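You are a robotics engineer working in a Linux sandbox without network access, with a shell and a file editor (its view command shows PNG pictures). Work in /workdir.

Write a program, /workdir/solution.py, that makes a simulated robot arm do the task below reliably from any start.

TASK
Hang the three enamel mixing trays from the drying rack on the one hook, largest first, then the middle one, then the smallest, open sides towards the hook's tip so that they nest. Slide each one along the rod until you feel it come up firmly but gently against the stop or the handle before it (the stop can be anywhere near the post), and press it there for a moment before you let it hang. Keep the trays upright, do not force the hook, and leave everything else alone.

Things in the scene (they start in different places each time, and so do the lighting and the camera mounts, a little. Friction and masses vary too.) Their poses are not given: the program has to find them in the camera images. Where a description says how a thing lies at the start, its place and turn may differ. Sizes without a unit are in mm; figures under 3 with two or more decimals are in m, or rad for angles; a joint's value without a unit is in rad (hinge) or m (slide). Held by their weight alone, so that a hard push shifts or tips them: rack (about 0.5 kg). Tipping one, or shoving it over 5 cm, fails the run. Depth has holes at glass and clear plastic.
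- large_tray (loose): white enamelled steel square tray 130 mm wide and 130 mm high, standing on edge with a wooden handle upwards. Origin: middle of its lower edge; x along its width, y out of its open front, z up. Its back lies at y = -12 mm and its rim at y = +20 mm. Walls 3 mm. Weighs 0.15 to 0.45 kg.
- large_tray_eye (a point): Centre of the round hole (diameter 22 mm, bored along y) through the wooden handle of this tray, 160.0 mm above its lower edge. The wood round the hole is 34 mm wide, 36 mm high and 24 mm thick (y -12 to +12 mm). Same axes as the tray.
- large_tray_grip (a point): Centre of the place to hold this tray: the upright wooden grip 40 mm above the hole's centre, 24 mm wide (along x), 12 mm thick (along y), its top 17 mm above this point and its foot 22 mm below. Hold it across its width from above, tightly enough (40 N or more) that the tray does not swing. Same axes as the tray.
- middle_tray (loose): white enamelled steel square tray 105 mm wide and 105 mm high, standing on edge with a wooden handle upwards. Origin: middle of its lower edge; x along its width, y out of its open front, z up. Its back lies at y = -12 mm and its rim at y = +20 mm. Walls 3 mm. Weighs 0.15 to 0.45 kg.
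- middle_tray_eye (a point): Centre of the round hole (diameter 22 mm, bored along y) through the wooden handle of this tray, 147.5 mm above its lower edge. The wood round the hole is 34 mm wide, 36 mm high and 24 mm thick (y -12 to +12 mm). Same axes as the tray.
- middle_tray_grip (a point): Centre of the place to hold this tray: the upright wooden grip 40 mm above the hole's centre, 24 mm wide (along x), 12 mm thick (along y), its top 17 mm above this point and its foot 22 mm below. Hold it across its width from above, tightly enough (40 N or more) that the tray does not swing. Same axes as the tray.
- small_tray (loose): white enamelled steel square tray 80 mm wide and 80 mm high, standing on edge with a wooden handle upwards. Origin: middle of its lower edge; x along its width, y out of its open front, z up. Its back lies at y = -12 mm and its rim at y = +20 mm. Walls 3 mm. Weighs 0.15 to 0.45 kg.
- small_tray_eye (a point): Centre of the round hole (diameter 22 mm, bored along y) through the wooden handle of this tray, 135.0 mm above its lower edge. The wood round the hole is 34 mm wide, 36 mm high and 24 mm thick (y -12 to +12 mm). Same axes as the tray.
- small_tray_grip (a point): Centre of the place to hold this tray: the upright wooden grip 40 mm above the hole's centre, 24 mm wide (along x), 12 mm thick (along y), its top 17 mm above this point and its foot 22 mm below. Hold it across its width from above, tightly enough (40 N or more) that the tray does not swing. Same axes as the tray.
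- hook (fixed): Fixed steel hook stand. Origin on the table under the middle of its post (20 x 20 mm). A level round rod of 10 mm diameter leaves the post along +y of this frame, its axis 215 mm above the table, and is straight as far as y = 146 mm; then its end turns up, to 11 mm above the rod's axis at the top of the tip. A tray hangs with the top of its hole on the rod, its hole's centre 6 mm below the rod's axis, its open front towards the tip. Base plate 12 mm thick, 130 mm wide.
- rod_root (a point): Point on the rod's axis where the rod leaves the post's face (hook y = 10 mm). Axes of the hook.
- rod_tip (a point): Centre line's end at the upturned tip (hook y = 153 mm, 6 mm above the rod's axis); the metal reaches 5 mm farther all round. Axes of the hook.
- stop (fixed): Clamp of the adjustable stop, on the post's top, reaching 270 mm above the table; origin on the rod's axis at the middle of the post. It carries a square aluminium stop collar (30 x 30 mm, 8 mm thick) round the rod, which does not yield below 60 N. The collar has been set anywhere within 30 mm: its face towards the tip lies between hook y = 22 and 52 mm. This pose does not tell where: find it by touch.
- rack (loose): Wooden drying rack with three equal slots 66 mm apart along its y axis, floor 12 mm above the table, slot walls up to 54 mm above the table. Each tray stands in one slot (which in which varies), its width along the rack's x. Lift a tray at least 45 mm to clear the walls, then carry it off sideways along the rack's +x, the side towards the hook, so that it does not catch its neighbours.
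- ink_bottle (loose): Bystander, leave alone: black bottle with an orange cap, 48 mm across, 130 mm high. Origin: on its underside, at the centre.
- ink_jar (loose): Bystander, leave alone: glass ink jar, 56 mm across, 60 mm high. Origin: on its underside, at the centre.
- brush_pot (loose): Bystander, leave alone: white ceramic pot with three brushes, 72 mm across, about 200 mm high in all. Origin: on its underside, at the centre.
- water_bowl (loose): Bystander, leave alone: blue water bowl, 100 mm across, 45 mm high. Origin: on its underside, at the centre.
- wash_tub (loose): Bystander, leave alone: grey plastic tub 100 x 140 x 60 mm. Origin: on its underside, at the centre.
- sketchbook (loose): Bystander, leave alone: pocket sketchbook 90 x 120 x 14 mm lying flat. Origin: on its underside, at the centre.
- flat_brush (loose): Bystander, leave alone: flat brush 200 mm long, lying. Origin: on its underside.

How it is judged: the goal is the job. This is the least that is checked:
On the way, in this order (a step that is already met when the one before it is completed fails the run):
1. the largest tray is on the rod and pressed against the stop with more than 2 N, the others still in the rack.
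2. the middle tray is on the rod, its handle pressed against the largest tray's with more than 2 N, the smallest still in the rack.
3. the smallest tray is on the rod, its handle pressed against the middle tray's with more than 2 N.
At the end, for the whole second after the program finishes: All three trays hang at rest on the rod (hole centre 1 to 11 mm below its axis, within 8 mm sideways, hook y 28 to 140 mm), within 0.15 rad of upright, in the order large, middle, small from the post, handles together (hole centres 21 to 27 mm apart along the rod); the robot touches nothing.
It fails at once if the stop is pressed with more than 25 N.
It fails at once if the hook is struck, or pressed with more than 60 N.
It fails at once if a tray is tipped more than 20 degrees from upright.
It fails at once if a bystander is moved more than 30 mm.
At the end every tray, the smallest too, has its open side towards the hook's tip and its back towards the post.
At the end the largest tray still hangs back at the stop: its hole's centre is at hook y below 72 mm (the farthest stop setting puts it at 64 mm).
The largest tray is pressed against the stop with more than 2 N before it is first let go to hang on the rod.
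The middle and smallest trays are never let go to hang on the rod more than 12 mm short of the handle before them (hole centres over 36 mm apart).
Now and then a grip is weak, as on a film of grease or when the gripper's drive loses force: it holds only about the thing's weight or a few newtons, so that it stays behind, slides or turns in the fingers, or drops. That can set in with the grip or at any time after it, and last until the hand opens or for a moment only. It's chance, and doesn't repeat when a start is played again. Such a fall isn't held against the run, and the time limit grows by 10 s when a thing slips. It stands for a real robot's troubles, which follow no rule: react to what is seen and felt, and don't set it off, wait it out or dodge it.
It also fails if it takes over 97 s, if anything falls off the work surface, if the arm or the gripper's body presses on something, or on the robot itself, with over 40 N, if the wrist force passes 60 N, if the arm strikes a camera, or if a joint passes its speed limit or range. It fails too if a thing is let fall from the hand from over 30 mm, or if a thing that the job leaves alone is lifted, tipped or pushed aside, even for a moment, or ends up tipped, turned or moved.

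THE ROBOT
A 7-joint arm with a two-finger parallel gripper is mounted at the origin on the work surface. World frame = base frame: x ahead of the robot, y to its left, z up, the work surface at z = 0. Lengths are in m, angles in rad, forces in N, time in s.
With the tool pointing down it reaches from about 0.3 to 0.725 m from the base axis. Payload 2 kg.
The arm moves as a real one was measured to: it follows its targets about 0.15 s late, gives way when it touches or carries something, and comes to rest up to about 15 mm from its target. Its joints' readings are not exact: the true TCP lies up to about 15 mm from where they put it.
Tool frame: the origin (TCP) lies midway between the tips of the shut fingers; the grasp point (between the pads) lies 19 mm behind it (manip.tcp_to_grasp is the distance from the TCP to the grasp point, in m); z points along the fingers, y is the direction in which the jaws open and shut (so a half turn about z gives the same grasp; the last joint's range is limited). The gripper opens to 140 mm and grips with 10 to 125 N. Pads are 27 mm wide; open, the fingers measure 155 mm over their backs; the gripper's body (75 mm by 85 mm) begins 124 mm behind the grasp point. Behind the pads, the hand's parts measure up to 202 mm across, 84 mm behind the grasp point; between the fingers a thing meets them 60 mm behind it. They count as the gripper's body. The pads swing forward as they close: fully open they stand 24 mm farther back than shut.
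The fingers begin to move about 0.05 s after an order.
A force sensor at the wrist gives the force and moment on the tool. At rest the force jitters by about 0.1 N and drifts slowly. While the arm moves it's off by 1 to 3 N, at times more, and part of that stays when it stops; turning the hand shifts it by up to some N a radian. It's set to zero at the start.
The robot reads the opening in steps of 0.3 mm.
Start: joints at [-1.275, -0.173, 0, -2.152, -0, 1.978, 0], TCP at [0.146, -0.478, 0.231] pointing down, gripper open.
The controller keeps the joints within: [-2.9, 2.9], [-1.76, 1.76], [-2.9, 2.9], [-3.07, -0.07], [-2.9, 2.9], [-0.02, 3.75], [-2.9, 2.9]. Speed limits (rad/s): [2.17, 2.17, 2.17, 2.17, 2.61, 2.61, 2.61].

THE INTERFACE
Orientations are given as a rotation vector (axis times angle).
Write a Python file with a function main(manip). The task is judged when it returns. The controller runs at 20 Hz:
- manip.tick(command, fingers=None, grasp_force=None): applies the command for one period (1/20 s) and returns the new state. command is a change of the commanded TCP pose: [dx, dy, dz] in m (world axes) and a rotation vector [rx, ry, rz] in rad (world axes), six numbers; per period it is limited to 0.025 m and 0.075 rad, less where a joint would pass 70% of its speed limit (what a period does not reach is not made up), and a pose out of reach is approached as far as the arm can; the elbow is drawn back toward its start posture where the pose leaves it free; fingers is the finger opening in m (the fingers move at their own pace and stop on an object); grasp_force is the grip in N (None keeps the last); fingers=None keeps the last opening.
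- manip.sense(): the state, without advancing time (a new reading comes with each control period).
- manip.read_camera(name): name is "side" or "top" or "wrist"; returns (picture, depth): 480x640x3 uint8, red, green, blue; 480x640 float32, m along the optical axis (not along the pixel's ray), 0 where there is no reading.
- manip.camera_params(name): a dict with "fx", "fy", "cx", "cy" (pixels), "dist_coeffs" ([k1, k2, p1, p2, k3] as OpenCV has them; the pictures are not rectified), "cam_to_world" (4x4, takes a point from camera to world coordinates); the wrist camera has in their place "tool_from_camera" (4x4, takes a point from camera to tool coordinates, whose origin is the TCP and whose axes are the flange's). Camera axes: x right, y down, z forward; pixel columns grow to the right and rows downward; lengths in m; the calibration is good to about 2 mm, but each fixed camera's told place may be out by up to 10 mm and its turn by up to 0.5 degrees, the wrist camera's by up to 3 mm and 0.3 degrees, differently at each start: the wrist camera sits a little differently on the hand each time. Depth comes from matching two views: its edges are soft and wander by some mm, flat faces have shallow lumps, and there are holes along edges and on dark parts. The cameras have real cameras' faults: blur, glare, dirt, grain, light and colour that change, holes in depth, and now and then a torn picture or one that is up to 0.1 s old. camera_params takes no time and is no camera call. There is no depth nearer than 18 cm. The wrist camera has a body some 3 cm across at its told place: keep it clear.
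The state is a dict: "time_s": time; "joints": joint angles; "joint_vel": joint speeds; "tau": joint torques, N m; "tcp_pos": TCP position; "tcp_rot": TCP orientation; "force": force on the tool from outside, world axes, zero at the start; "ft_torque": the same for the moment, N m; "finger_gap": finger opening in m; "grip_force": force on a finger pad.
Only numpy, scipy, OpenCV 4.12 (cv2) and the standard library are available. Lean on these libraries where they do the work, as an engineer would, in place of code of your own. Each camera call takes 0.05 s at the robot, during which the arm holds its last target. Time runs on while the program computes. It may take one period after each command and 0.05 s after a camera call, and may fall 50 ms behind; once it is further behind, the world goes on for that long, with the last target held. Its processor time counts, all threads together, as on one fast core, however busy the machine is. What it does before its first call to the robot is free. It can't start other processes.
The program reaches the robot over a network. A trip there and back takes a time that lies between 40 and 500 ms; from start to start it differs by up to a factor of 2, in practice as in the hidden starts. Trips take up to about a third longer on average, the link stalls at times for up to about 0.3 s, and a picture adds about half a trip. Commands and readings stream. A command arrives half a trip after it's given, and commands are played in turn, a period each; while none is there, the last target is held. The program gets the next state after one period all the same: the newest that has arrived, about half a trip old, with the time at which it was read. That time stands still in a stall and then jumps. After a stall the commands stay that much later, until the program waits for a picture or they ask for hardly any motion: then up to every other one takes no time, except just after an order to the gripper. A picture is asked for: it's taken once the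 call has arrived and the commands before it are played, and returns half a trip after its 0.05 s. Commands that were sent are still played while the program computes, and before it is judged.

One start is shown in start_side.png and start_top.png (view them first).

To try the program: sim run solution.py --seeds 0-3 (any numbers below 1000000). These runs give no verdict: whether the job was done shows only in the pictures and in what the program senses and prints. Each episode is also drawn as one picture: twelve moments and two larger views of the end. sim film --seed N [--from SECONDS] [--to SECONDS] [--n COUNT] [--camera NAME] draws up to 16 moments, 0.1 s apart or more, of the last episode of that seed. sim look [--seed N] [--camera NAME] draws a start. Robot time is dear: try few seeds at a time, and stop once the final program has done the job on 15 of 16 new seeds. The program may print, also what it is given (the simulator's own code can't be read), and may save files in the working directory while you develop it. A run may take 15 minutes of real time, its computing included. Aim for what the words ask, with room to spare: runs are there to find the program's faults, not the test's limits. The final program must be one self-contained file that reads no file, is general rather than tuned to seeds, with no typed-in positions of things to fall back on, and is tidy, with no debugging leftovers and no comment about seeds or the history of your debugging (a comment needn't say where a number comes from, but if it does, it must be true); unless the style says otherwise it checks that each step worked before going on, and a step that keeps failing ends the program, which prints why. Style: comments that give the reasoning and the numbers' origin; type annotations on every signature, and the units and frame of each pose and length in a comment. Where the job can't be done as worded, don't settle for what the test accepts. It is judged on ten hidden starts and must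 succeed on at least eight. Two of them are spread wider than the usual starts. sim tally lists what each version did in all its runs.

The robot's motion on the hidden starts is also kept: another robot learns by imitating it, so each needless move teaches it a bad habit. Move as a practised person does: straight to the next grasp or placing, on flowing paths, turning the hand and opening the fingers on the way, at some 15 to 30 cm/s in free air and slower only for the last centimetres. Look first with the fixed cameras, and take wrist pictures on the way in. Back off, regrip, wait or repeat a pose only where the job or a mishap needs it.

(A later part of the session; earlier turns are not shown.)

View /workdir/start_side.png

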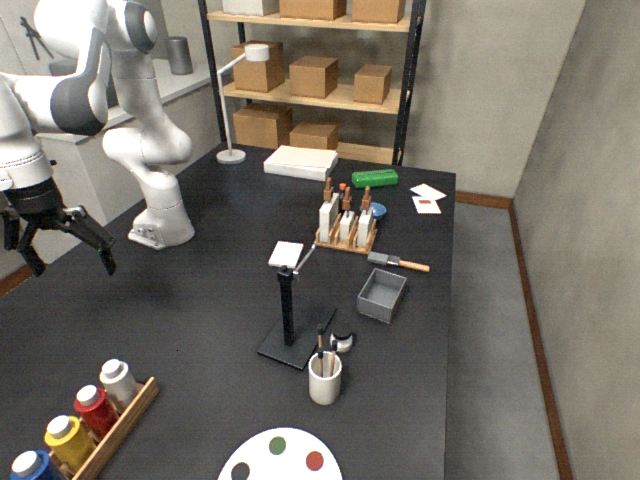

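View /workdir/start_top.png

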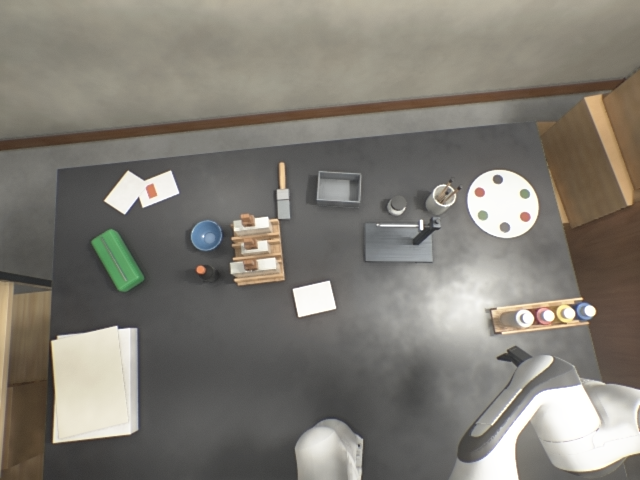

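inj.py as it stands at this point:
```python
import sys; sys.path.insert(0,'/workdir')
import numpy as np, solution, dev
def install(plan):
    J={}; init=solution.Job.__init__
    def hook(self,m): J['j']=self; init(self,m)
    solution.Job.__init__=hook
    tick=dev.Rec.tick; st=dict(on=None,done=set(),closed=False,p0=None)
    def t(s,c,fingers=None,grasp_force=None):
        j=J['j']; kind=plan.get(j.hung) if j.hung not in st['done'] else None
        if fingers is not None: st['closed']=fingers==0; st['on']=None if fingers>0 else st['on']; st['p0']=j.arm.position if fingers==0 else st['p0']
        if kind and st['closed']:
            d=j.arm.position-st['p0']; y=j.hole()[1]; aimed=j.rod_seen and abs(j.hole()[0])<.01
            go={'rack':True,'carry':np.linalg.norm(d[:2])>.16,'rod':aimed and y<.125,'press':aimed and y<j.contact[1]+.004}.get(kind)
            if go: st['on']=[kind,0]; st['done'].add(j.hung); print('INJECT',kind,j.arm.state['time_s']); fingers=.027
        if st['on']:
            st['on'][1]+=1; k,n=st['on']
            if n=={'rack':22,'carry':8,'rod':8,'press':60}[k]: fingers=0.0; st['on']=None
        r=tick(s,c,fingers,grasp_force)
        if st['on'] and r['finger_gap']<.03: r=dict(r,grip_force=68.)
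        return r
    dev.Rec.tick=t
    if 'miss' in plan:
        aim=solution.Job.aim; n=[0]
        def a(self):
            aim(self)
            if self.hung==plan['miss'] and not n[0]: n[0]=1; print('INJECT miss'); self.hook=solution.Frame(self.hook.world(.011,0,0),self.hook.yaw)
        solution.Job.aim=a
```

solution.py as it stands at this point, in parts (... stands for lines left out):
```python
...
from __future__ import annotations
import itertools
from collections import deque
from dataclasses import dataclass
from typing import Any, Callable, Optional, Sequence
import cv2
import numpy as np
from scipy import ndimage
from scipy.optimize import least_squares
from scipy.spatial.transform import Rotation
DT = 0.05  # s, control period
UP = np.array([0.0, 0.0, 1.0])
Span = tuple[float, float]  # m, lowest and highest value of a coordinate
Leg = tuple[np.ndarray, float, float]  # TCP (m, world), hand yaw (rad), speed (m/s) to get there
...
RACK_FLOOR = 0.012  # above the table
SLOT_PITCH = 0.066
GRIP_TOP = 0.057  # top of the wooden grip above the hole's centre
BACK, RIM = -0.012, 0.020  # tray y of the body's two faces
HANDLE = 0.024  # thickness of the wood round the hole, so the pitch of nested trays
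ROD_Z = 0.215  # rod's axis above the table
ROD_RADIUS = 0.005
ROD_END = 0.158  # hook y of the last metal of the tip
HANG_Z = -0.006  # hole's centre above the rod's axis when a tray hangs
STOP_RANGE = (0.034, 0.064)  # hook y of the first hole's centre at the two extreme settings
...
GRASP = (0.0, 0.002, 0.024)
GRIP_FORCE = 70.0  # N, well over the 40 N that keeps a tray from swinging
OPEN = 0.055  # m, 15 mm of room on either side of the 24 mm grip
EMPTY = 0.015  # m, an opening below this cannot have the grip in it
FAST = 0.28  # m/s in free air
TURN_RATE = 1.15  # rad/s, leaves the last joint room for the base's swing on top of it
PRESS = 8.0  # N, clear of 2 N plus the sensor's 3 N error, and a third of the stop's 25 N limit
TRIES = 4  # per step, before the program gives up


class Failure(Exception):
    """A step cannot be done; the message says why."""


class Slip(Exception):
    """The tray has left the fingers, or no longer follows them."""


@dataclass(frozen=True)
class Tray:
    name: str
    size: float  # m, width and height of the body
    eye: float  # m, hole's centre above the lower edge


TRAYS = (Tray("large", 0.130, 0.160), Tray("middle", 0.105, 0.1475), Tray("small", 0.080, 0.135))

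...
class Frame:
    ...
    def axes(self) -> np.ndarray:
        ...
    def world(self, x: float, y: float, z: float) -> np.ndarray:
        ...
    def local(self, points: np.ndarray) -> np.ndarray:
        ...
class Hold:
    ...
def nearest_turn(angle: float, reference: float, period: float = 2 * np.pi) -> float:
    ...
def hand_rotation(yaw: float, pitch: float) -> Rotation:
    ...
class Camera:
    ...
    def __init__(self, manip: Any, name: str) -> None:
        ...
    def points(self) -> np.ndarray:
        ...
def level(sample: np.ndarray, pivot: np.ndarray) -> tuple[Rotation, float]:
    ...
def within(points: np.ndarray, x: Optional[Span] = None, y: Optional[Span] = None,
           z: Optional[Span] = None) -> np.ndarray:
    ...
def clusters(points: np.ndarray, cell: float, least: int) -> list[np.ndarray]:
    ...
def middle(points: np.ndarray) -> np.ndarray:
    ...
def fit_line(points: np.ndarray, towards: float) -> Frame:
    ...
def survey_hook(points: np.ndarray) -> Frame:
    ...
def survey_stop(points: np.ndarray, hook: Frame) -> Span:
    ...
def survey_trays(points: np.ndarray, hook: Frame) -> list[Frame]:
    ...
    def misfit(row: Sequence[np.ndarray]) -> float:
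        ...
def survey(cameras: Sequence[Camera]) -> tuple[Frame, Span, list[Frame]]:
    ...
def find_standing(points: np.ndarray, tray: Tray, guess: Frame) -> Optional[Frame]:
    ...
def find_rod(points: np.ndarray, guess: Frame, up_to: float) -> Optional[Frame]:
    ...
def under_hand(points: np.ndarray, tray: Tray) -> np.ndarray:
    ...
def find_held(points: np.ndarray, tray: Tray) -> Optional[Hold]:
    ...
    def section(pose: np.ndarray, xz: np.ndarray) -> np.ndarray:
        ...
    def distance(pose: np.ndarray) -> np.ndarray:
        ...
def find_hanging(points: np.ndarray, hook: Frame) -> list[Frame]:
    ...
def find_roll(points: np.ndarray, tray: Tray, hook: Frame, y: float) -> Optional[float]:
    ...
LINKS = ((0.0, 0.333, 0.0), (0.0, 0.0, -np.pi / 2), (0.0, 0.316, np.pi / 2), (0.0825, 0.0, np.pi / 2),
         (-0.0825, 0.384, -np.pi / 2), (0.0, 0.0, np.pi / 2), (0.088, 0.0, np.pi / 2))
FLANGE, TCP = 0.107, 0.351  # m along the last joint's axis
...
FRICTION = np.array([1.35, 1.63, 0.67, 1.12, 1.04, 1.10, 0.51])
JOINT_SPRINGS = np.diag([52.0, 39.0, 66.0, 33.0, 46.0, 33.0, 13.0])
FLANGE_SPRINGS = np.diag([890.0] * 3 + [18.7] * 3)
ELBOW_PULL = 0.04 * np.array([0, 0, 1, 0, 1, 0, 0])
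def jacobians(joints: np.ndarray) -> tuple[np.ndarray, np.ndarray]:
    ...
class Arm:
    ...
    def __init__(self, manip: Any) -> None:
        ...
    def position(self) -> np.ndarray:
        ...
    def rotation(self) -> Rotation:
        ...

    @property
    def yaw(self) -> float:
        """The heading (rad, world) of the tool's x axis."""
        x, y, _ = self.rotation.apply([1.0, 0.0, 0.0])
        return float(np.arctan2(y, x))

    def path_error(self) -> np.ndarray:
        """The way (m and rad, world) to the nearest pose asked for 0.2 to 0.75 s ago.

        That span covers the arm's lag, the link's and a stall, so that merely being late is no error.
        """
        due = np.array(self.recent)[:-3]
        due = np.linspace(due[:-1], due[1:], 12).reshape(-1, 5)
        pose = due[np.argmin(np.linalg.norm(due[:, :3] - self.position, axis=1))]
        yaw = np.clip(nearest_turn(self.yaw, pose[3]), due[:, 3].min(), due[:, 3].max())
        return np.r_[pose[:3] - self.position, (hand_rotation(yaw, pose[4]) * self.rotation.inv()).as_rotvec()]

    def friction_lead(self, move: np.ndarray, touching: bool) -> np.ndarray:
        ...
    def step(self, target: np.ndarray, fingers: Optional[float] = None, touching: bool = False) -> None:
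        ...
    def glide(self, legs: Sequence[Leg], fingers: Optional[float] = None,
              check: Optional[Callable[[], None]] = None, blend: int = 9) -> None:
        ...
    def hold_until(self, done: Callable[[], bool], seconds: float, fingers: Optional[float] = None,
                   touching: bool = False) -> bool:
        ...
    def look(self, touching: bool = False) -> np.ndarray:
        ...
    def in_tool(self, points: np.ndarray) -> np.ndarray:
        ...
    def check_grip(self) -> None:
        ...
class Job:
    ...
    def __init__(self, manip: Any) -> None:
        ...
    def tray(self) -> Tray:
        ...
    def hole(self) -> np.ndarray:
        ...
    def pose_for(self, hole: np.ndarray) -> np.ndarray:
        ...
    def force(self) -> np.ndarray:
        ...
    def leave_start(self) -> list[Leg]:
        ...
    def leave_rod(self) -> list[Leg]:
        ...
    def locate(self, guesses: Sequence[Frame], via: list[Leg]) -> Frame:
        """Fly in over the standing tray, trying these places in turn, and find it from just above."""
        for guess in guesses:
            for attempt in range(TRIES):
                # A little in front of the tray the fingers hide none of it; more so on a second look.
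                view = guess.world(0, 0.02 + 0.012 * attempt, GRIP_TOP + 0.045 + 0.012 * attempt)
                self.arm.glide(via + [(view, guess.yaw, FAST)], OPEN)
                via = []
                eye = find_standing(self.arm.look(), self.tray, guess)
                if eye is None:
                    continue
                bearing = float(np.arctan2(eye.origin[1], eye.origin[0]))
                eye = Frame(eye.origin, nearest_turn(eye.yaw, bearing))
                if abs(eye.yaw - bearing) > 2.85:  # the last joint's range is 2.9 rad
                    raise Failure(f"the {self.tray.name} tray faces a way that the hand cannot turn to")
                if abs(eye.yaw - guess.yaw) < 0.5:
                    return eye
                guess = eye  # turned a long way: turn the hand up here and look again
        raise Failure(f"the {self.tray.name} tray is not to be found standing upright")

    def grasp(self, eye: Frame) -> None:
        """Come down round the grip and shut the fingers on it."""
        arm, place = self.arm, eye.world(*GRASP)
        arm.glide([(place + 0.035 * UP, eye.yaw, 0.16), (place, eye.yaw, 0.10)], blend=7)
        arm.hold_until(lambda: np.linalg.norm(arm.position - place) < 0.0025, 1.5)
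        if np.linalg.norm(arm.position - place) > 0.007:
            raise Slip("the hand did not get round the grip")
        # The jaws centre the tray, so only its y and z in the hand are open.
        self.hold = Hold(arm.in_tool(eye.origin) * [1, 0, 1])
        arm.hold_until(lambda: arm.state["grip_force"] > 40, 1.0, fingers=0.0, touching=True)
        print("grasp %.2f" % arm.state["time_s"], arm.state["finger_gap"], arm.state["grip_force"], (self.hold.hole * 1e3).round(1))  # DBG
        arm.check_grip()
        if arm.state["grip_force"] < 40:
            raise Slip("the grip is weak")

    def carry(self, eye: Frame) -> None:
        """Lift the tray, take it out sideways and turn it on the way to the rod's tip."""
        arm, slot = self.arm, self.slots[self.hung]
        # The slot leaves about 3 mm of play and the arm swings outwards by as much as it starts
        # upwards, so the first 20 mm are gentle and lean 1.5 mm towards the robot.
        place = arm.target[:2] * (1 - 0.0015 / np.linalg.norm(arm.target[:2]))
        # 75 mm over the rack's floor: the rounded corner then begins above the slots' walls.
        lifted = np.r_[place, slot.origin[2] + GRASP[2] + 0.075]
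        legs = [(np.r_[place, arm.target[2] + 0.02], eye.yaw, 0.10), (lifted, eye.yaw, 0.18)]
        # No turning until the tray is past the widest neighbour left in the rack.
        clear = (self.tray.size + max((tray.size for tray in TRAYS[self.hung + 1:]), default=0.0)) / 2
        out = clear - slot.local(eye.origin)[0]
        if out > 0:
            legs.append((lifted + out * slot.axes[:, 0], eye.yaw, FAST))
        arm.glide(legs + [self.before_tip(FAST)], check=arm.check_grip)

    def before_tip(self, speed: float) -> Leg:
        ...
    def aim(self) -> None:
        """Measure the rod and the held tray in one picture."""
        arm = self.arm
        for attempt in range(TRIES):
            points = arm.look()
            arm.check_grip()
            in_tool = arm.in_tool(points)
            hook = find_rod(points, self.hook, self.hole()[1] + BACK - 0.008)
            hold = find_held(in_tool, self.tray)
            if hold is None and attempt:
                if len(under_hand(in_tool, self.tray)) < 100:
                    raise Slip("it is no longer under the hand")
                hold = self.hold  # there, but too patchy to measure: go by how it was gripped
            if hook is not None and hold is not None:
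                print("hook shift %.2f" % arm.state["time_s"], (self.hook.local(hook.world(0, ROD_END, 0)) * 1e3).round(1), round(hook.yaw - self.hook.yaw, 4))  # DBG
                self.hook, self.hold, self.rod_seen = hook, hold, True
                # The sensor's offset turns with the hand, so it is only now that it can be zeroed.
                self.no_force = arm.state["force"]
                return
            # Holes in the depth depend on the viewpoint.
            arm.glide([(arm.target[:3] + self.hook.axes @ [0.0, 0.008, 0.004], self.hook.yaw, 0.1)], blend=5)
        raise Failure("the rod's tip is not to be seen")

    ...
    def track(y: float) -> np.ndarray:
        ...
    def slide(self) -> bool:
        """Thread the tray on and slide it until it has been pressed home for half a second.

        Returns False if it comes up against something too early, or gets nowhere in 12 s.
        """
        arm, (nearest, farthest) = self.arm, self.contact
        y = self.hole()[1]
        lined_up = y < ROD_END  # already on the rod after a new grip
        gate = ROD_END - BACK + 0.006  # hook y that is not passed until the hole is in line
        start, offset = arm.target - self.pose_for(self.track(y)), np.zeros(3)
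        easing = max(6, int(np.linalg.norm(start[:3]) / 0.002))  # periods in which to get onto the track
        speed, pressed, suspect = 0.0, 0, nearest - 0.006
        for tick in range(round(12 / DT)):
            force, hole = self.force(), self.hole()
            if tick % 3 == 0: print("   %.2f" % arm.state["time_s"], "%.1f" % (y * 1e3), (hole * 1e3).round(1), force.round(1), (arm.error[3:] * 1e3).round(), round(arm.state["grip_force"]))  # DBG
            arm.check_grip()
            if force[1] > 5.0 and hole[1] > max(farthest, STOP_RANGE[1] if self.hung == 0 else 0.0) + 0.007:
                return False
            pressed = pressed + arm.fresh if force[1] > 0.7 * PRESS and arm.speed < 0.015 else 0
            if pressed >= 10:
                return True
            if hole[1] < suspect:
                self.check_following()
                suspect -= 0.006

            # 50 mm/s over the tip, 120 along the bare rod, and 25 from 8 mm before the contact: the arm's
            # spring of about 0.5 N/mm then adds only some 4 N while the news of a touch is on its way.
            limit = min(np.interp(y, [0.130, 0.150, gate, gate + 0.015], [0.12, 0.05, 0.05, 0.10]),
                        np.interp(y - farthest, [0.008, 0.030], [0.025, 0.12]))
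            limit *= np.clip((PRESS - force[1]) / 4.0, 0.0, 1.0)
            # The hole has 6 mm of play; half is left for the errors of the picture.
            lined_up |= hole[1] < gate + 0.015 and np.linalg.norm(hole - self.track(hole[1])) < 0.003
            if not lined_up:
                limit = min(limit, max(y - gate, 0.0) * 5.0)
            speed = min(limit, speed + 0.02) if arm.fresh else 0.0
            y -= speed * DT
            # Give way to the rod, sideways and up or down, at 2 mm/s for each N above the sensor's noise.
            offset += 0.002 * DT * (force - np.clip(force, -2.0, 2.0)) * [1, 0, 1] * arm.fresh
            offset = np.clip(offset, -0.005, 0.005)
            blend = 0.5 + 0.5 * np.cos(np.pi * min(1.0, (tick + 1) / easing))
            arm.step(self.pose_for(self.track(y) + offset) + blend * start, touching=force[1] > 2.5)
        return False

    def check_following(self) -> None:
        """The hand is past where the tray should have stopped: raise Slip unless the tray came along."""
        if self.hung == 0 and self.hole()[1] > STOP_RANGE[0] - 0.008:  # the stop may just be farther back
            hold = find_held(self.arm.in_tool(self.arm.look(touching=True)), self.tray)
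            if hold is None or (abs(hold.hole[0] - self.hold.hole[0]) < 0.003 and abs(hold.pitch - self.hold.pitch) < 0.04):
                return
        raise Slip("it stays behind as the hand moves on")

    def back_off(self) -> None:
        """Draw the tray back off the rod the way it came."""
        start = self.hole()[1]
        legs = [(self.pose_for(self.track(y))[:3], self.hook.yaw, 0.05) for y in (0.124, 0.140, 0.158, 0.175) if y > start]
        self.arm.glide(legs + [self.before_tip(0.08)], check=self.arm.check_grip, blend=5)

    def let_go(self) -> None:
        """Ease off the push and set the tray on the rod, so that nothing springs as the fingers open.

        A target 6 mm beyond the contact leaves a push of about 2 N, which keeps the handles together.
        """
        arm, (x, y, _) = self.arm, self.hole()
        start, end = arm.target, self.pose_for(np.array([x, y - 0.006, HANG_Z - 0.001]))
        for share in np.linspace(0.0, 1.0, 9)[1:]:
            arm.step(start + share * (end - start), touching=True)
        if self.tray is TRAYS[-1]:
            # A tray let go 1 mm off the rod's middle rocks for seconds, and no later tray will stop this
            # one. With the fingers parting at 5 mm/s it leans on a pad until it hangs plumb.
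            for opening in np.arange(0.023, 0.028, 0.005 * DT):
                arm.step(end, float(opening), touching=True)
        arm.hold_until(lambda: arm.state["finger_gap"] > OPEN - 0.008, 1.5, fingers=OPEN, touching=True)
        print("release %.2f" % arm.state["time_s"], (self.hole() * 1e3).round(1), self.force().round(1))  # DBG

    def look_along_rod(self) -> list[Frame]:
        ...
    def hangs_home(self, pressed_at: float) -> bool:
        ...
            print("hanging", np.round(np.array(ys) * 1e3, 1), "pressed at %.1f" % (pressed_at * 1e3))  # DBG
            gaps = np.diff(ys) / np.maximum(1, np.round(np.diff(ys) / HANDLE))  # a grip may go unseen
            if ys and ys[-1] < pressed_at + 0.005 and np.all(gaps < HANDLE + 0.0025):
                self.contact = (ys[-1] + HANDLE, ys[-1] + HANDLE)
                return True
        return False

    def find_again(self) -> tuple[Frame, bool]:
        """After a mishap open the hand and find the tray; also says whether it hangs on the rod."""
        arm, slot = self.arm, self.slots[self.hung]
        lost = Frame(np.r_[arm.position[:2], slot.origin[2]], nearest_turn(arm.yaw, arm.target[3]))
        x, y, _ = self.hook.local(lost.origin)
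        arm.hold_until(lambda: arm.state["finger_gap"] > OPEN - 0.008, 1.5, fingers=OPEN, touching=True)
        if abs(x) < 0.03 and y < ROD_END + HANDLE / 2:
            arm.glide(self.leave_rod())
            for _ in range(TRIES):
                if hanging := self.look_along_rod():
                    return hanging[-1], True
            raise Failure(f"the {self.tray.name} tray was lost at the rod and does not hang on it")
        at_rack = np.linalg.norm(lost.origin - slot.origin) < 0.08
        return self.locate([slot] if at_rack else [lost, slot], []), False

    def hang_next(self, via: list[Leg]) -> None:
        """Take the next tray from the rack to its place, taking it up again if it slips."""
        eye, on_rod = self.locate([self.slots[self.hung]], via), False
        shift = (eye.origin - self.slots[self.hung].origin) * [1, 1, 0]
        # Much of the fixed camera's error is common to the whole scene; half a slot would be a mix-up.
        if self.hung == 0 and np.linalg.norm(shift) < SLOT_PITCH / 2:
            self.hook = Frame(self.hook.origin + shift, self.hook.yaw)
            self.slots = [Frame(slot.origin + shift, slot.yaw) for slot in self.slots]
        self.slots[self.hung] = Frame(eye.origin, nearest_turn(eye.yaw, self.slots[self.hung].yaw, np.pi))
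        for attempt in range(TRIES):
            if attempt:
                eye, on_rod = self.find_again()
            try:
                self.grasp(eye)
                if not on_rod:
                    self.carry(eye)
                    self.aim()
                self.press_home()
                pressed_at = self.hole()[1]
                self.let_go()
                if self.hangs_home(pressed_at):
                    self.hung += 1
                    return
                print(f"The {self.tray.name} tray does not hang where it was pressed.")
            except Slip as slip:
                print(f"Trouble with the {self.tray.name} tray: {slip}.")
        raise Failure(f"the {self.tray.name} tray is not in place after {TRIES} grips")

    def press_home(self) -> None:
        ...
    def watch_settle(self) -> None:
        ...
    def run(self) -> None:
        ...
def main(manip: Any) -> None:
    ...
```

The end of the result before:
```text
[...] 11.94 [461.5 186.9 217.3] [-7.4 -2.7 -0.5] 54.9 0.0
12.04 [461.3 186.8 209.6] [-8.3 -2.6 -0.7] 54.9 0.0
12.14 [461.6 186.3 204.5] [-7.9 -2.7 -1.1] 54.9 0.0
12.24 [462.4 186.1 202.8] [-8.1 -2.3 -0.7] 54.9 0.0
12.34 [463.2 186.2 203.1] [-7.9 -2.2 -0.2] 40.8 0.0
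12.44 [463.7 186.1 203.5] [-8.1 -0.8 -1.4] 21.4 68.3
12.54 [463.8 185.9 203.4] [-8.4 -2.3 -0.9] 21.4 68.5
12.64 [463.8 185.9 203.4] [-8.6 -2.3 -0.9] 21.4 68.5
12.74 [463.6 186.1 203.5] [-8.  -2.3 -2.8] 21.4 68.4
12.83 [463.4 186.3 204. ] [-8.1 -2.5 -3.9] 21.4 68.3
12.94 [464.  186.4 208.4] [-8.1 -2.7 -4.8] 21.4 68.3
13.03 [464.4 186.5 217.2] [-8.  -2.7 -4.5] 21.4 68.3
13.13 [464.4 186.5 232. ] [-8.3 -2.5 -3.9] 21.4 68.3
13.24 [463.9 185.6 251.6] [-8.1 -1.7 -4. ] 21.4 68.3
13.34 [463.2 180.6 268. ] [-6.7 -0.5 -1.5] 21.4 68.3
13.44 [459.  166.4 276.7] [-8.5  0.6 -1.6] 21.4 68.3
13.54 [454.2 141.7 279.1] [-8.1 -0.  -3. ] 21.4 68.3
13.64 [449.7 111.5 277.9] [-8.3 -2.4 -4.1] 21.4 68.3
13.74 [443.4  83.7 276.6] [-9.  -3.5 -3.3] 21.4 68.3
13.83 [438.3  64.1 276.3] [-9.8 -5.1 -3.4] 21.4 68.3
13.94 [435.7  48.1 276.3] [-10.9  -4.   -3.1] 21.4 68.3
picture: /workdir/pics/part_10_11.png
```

```bash
cd /workdir; sim film --seed 11 --from 35.8 --to 37.3 --n 16 --camera side;  python3 - <<'E'
import pickle,numpy as np
np.set_printoptions(precision=2,suppress=True,linewidth=200)
L=pickle.load(open('data/r29313.pkl','rb'))['log']
for l in L:
    s=l[0]
    if 35.6<s['time_s']<37 or 30.4<s['time_s']<31.6: print('%.2f'%s['time_s'],s['tcp_pos']*1e3,s['force'],s['ft_torque'],'%.1f %.1f'%(s['finger_gap']*1e3,s['grip_force']))
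import glob
for f in glob.glob('data/r*.pkl'):
    L=pickle.load(open(f,'rb'))['log'];g=np.array([l[0]['grip_force'] for l in L]);c=np.array([l[0]['finger_gap'] for l in L])<.025
    c=c&(g>1);c=c&np.roll(c,2)&np.roll(c,-10);print(f,np.percentile(g[c],[0,1,50,100]))
E
```

View /workdir/pics/part_10_11.png

```text
picture: /workdir/pics/part_11_11.png
30.41 [406.43 272.05 176.08] [2.13 1.15 0.33] [-0.02  0.03  0.01] 52.6 0.0
30.46 [406.34 272.55 176.42] [2.05 0.86 0.59] [-0.    0.02  0.  ] 40.8 0.0
30.51 [406.24 272.94 176.67] [1.81 1.19 0.07] [-0.01  0.03  0.01] 28.4 0.0
30.57 [406.46 273.28 177.15] [ 2.26  1.21 -0.41] [ 0.05 -0.07  0.  ] 21.4 68.2
30.61 [406.37 273.37 177.24] [ 1.77  0.93 -1.61] [-0.09  0.12  0.01] 21.4 68.3
30.66 [406.39 273.42 177.38] [ 1.98  0.59 -1.12] [-0.06  0.05  0.01] 21.4 68.3
30.71 [406.47 273.47 177.61] [ 1.76 -0.58 -1.25] [-0.55  0.21  0.04] 21.4 68.5
30.76 [406.55 273.34 177.73] [ 1.61  0.6  -1.39] [-0.06  0.11  0.01] 21.4 68.0
30.81 [406.82 272.87 177.74] [ 1.74  0.68 -1.55] [-0.07  0.05 -0.01] 21.4 68.0
30.86 [406.99 272.47 177.82] [ 1.66  0.72 -1.27] [-0.06  0.03  0.01] 21.4 68.0
30.91 [407.02 272.12 178.03] [ 2.24  0.4  -1.67] [-0.05  0.03  0.01] 22.0 51.4
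30.96 [406.99 272.01 178.7 ] [ 2.06  0.53 -2.06] [-0.06  0.06 -0.01] 22.0 48.3
31.01 [407.07 272.11 180.21] [ 1.84  0.2  -2.06] [-0.06  0.07 -0.01] 22.0 47.8
31.06 [407.28 272.36 182.86] [ 1.7   0.65 -2.66] [-0.05  0.05  0.01] 22.0 47.7
31.11 [407.54 272.7  186.86] [ 1.74  1.47 -2.55] [-0.04  0.05  0.01] 22.0 47.7
31.16 [407.95 273.08 192.51] [ 1.42  1.06 -1.97] [-0.01  0.04  0.01] 22.0 47.7
31.21 [408.27 273.35 199.51] [ 2.04  0.81 -2.07] [-0.    0.09  0.  ] 22.0 47.7
31.26 [408.51 273.39 207.74] [ 2.13  0.4  -1.88] [0.01 0.08 0.01] 22.0 47.7
31.31 [408.53 273.21 216.74] [ 2.74  0.72 -1.62] [0.02 0.08 0.  ] 22.0 47.7
31.36 [408.28 272.47 225.93] [ 2.85  0.98 -1.13] [ 0.04 -0.01  0.01] 22.0 47.7
31.41 [407.75 270.72 234.63] [ 2.43  2.14 -0.57] [ 0.16 -0.03  0.01] 22.0 47.7
31.46 [406.59 266.98 241.65] [ 2.05  2.79 -0.1 ] [ 0.26 -0.02  0.  ] 22.0 47.7
31.52 [404.62 259.65 247.58] [1.53 2.63 0.27] [0.2  0.08 0.01] 22.0 47.7
31.55 [403.58 254.17 250.05] [ 0.94  3.8  -0.15] [ 0.17  0.1  -0.  ] 22.0 47.7
35.62 [ 464.56 -128.92  241.31] [ 1.53  4.48 -1.39] [-0.12 -0.08 -0.01] 22.0 47.7
35.67 [ 464.48 -130.01  241.28] [ 1.59  4.47 -1.25] [-0.12 -0.08 -0.02] 22.0 47.7
35.73 [ 464.37 -131.21  241.2 ] [ 1.41  4.68 -1.1 ] [-0.01 -0.07 -0.04] 22.0 47.7
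35.77 [ 464.34 -131.91  241.19] [ 1.54  4.31 -1.29] [ 0.05 -0.04 -0.01] 22.0 47.6
35.83 [ 464.48 -132.54  241.23] [ 1.78  4.96 -1.24] [ 0.17 -0.12 -0.01] 22.0 47.2
35.88 [ 464.76 -133.4   241.45] [ 1.79  5.05 -1.15] [ 0.2  -0.1  -0.01] 22.0 46.8
35.92 [ 465.01 -134.31  241.59] [ 1.79  5.32 -1.13] [ 0.22 -0.1  -0.01] 22.0 46.3
35.98 [ 465.16 -135.45  241.73] [ 1.89  5.01 -1.34] [ 0.25 -0.11 -0.01] 22.0 45.7
36.02 [ 465.22 -136.39  241.77] [ 1.56  5.29 -0.09] [ 0.41  0.02 -0.02] 22.0 45.5
36.08 [ 465.39 -137.64  242.15] [1.52 5.18 0.08] [ 0.43 -0.04 -0.01] 22.0 45.2
36.12 [ 465.38 -138.44  242.31] [ 1.67  5.19 -0.11] [ 0.44 -0.02 -0.  ] 22.0 45.0
36.17 [ 465.28 -139.38  242.56] [1.55 5.52 0.09] [ 0.51 -0.03 -0.02] 22.0 45.0
36.23 [ 465.14 -140.06  242.72] [1.97 6.38 0.53] [ 0.67 -0.17 -0.02] 22.0 45.1
36.28 [ 465.05 -140.48  242.85] [2.14 7.18 0.14] [ 0.89 -0.25 -0.02] 22.0 45.4
36.33 [ 465.   -140.64  242.86] [2.28 7.77 0.13] [ 1.08 -0.3  -0.02] 22.0 45.7
36.38 [ 464.93 -140.68  242.81] [2.37 8.19 0.43] [ 1.19 -0.33 -0.03] 22.0 45.9
36.43 [ 464.87 -140.91  242.79] [ 3.9   7.34 -1.13] [ 0.9  -0.74 -0.08] 26.2 1.7
36.48 [ 464.94 -141.96  242.81] [0.57 3.23 0.64] [-0.46  0.19  0.02] 38.3 0.0
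36.53 [ 464.35 -143.79  242.71] [1.93 4.16 0.31] [-0.24 -0.06 -0.01] 50.7 0.0
36.58 [ 463.84 -145.5   242.75] [1.74 3.92 0.21] [-0.15 -0.06 -0.03] 54.9 0.0
36.62 [ 463.35 -147.12  242.85] [ 1.63  3.21 -0.06] [-0.22 -0.05 -0.02] 54.9 0.0
36.68 [ 463.04 -148.15  242.99] [1.33 3.37 0.22] [-0.21 -0.04 -0.02] 54.9 0.0
36.73 [ 463.   -148.34  243.06] [1.59 3.67 0.35] [-0.19 -0.04 -0.02] 54.9 0.0
36.77 [ 463.07 -148.18  243.15] [1.47 3.45 0.26] [-0.18 -0.05 -0.03] 54.9 0.0
36.83 [ 463.4  -147.54  243.4 ] [ 1.59  2.86 -0.17] [-0.19 -0.02 -0.02] 54.9 0.0
36.88 [ 464.03 -146.63  244.19] [ 1.04  2.97 -0.4 ] [-0.19 -0.05 -0.02] 54.9 0.0
36.92 [ 464.77 -145.19  245.81] [ 1.27  2.79 -0.8 ] [-0.22 -0.03 -0.02] 54.9 0.0
36.98 [ 465.82 -142.99  248.72] [ 0.9   3.89 -1.42] [-0.24 -0.03 -0.01] 54.9 0.0
data/r21794.pkl [68.24 68.24 68.5  69.02]
data/r29309.pkl [68.25 68.26 68.32 69.07]
data/r21791.pkl [68.39 68.4  68.53 69.43]
data/r12018.pkl [68.24 68.25 68.34 68.53]
data/r29313.pkl [46.76 47.69 68.3  68.5 ]
data/r9274.pkl [68.21 68.23 68.33 68.72]
data/r5080.pkl [68.26 68.27 69.86 70.31]
data/r29316.pkl [68.24 68.25 68.38 68.74]
data/r21792.pkl [68.24 68.24 68.32 68.44]
data/r19259.pkl [68.21 68.22 68.32 69.37]
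data/r9270.pkl [68.26 68.27 68.37 68.93]
data/r6444.pkl [68.24 68.26 68.8  69.33]
data/r9271.pkl [68.22 68.23 68.33 68.74]
data/r11799.pkl [68.28 68.3  68.4  69.28]
data/r9275.pkl [68.39 68.41 68.47 69.18]
data/r29314.pkl [64.29 68.24 68.33 69.92]
data/r17869.pkl [68.25 68.27 68.35 69.14]
data/r21789.pkl [68.26 68.27 68.62 69.08]
data/r6443.pkl [68.25 68.25 68.55 69.15]
```

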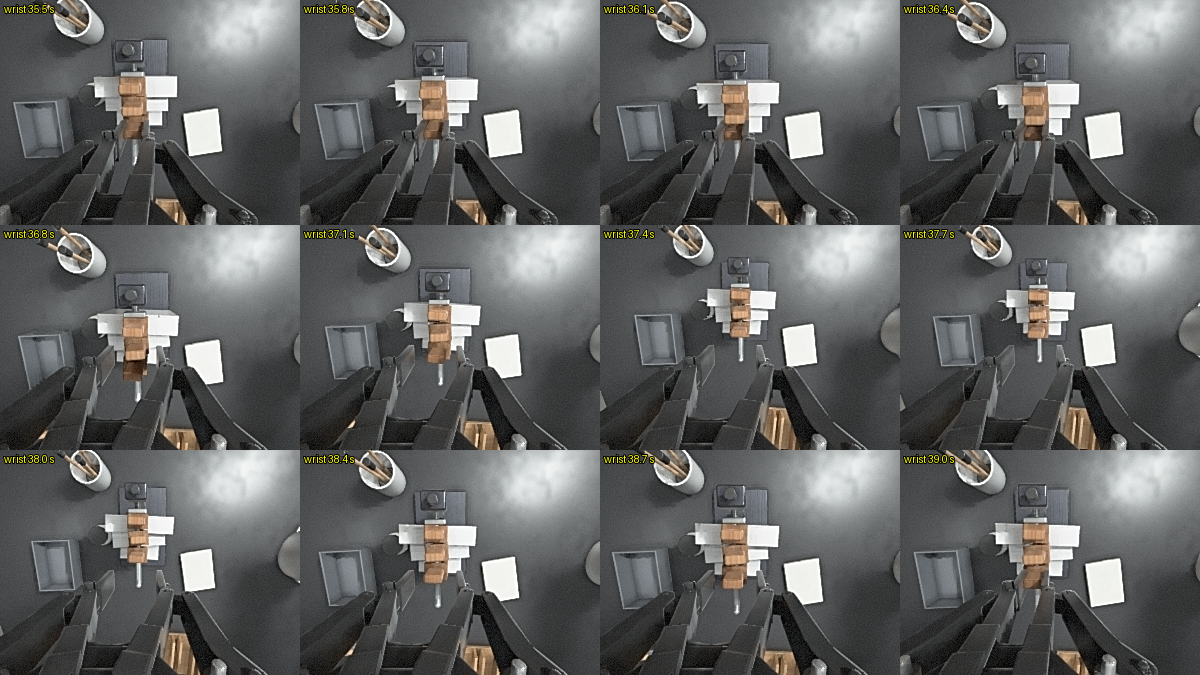

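```bash
cd /workdir; python3 - <<'E'
s=open('solution.py').read()
def rep(a,b):
    global s
    assert s.count(a)==1,a
    s=s.replace(a,b)
def between(a,b,new):
    global s
    i=s.index(a);j=s.index(b,i);s=s[:i]+new+s[j:]
rep('''TRIES = 4  # per step, before the program gives up
''','''TRIES = 4  # pictures or threadings, before the program gives up
GRIPS = 6  # grips on one tray, likewise; each takes about 4 s
''')
rep('''    """The tray has left the fingers, or no longer follows them."""
''','''    """The tray has left the fingers, or no longer follows them."""


class WeakGrip(Slip):
    """The tray is still between the fingers, but not firmly."""
''')
rep('''    def path_error(''','''    @property
    def firm(self) -> bool:
        """Whether the pads have their force. A sound grip reads within 3% of it; one that gives, 70% or less."""
        return self.state["grip_force"] > 0.8 * GRIP_FORCE

    def path_error(''')
rep('''        arm.glide([(place + 0.035 * UP, eye.yaw, 0.16), (place, eye.yaw, 0.10)], blend=7)
''','''        from_above = [(place + 0.035 * UP, eye.yaw, 0.16)] if arm.position[2] > place[2] + 0.02 else []
        arm.glide(from_above + [(place, eye.yaw, 0.10)], blend=7)
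''')
rep('''arm.hold_until(lambda: arm.state["grip_force"] > 40, 1.0,''','''arm.hold_until(lambda: arm.firm, 1.0,''')
rep('''        if arm.state["grip_force"] < 40:
            raise Slip("the grip is weak")''','''        if not arm.firm:
            raise WeakGrip("the grip is weak")''')
rep('''        arm.glide(legs + [self.before_tip(FAST)], check=arm.check_grip)
''','''        gripped_at = arm.target[:3]

        def check() -> None:
            arm.check_grip()
            # Once out of the slot, the rod is the safest place to put a weakly held tray down.
            if not arm.firm and np.linalg.norm(arm.target[:3] - gripped_at) < 0.04:
                raise WeakGrip("the grip gave way under its weight")

        try:
            arm.glide(legs + [self.before_tip(FAST)], check=check)
        except WeakGrip:
            arm.glide([(gripped_at, eye.yaw, 0.15)], check=arm.check_grip, blend=5)
            arm.hold_until(lambda: arm.position[2] < gripped_at[2] + 0.003 and arm.speed < 0.02, 0.8)
            raise
''')
rep("speed, pressed, suspect = 0.0, 0, nearest - 0.006","speed, pressed, checked_at = 0.0, 0, np.inf")
rep('''            if hole[1] < suspect:
                self.check_following()
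                suspect -= 0.006
''','''            # A weakly held tray tips in the fingers at 2 degrees per mm instead of pushing back, so then
            # the hand creeps and is suspicious from the first place where the tray may have stopped.
            creep, suspect = (0.025, nearest - 0.004) if arm.firm else (0.012, farthest - 0.002)
            if hole[1] < min(suspect, checked_at - 0.002):
                self.check_following()
                checked_at = self.hole()[1]
''')
rep("[0.008, 0.030], [0.025, 0.12]","[0.008, 0.030], [creep, 0.12]")
between('''    def check_following(''','''    def back_off(''','''    def check_following(self) -> None:
        """The hand is past where the tray should have stopped: raise Slip unless the tray came along."""
        if self.hung == 0 and self.hole()[1] > STOP_RANGE[0] - 0.006:  # the stop may just be farther back
            hold = find_held(self.arm.in_tool(self.arm.look(touching=True)), self.tray)
            if hold is None or hold.hole[0] - self.hold.hole[0] < 0.0035:
                return
        self.set_down(-0.002)  # lets a tipped tray come upright again
        raise Slip("it stays behind as the hand moves on")

''')
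between('''    def let_go(''','''        if self.tray is TRAYS[-1]:''','''    def set_down(self, push: float) -> None:
        """Lower the tray onto the rod and bring the target back to `push` (m) beyond where the hand is."""
        x, y, _ = self.hole()
        start, end = self.arm.target, self.pose_for(np.array([x, y - push, HANG_Z - 0.001]))
        for share in np.linspace(0.0, 1.0, 9)[1:]:
            self.arm.step(start + share * (end - start), touching=True)

    def open_hand(self) -> None:
        """Open the fingers and wait until they are clear of the grip."""
        arm = self.arm
        if not arm.hold_until(lambda: arm.state["finger_gap"] > OPEN - 0.008, 2.0, fingers=OPEN, touching=True):
            raise Failure("the fingers do not open")

    def let_go(self) -> None:
        """Let the pressed tray hang, so that nothing springs or swings as the fingers open."""
        arm = self.arm
        self.set_down(0.006)  # leaves a push of about 2 N, which keeps the handles together
''')
rep("arm.step(end, float(opening)","arm.step(arm.target, float(opening)")
rep('''        arm.hold_until(lambda: arm.state["finger_gap"] > OPEN - 0.008, 1.5, fingers=OPEN, touching=True)
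        print("release''','''        self.open_hand()
        print("release''')
between('''    def find_again(''','''        at_rack =''','''    def find_again(self, last: Frame) -> tuple[Frame, bool]:
        """After a mishap open the hand and find the tray; also says whether it hangs on the rod.

        `last` is where it was last gripped.
        """
        arm, slot = self.arm, self.slots[self.hung]
        lost = Frame(np.r_[arm.position[:2], slot.origin[2]], nearest_turn(arm.yaw, arm.target[3]))
        x, y, _ = self.hook.local(lost.origin)
        self.open_hand()
        if abs(x) < 0.03 and y < ROD_END + HANDLE / 2:
            for attempt in range(TRIES):
                if attempt:  # it may be hidden by the hand
                    arm.glide(self.leave_rod())
                if hanging := self.look_along_rod():
                    return hanging[-1], True
            raise Failure(f"the {self.tray.name} tray was lost at the rod and does not hang on it")
        if np.linalg.norm(arm.position - last.world(*GRASP)) < 0.006:  # the fingers are still round it
            return last, False
''')
rep('''        for attempt in range(TRIES):
            if attempt:
                eye, on_rod = self.find_again()''','''        for attempt in range(GRIPS):
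            if attempt:
                eye, on_rod = self.find_again(eye)''')
rep("after {TRIES} grips","after {GRIPS} grips")
open('solution.py','w').write(s)

t=open('inj.py').read()
t=t.replace("go={'rack':True,","go={'soft':d[2]>0.0005,'rack':True,").replace("{'rack':22,","{'soft':99,'rack':22,").replace("r=dict(r,grip_force=68.)","r=dict(r,grip_force=68. if st['on'][0] not in('soft','press') else 48.)").replace("fingers=.027\n","fingers=.027 if kind!='soft' else None\n")
open('inj.py','w').write(t)
E
printf "import sys; sys.path.insert(0,'/workdir')\nimport inj,dev\ndef main(m):\n    inj.install({0:'press',1:'soft',2:'press'}); dev.main(m)\n" > iC.py
sim run iC.py --seeds 15 > oA.txt; grep -vE "^       [0-9]" oA.txt | grep -vE "rod n|rect"; sim tally | tail -2
```

```text
seed 15: ran (49.53 s, 0.11 s of it while the program computed)
  peaks (forces smoothed over 0.04 s; joint_speed as a share of its limit): {'wrist_N': 8.95, 'joint_speed': 0.62}
  printed:
    stop (0.03973797237634356, 0.04973797237634355)
    grasp 5.18 0.021373 68.97863208079968 [-0.7 -0.  22.6]
    held [  2.   23.4 -11.4] side 1.8 w 127.5 in 0.93
    hook shift 9.45 [-2.000e+00  1.563e+02  1.000e-01] -0.0112
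    INJECT press 12.3083
    held [  7.1  28.6 -16.4] side -0.1 w 127.1 in 0.87
    Trouble with the large tray: it stays behind as the hand moves on.
    grasp 14.60 0.021054 69.05049964785576 [-1.3 -0.  22.9]
    release 16.36 [ 0.  47.2 -5.1] [0.5 0.2 3.2]
    hanging [44.7] pressed at 46.7
    INJECT soft 20.9167
    grasp 21.82 0.021054 48.0 [-2.7 -0.  22.3]
    Trouble with the middle tray: the grip is weak.
    grasp 22.72 0.021373 68.6311549320817 [-2.9  0.  24.4]
    held [-2.7 22.3 -8.7] side 2.0 w 102.1 in 0.93
    hook shift 26.32 [1.000e-01 1.585e+02 1.000e-01] 0.0014
    release 30.62 [ 2.6 69.8 -4.1] [-0.1 -0.2  2.9]
    hanging [44.1 69.1] pressed at 68.7
    grasp 35.73 0.021373 59.72713200375438 [-1.3 -0.  23.4]
    held [-1.4 25.1 -9.9] side 1.5 w 78.5 in 0.88
    hook shift 39.57 [ 7.000e-01  1.581e+02 -1.000e-01] -0.0041
    INJECT press 41.7333
    Trouble with the small tray: it stays behind as the hand moves on.
    grasp 43.50 0.021054 68.22728656232357 [-2.1  0.  24.2]
    release 46.27 [-1.7 92.7 -6.3] [0.2 0.1 2.3]
    hanging [44.8 68.6 92.5] pressed at 93.0
    roll 47.68 -0.0257213523686921
    roll 47.83 -0.020379900694109727
    roll 48.00 -0.020305589048087973
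    roll 48.15 -0.02059046136676871
    All three trays hang nested on the hook.
    saved /workdir/data/r7291.pkl
seed 15 drawn, picture: /workdir/pics/film_30_15.png
1 run
version 7, iC.py: 1 runs, on seeds 15; peak wrist force 9 N, highest fall 0 mm, largest shift of a thing to be left alone 0 mm
The program as it stands hasn't run.
```

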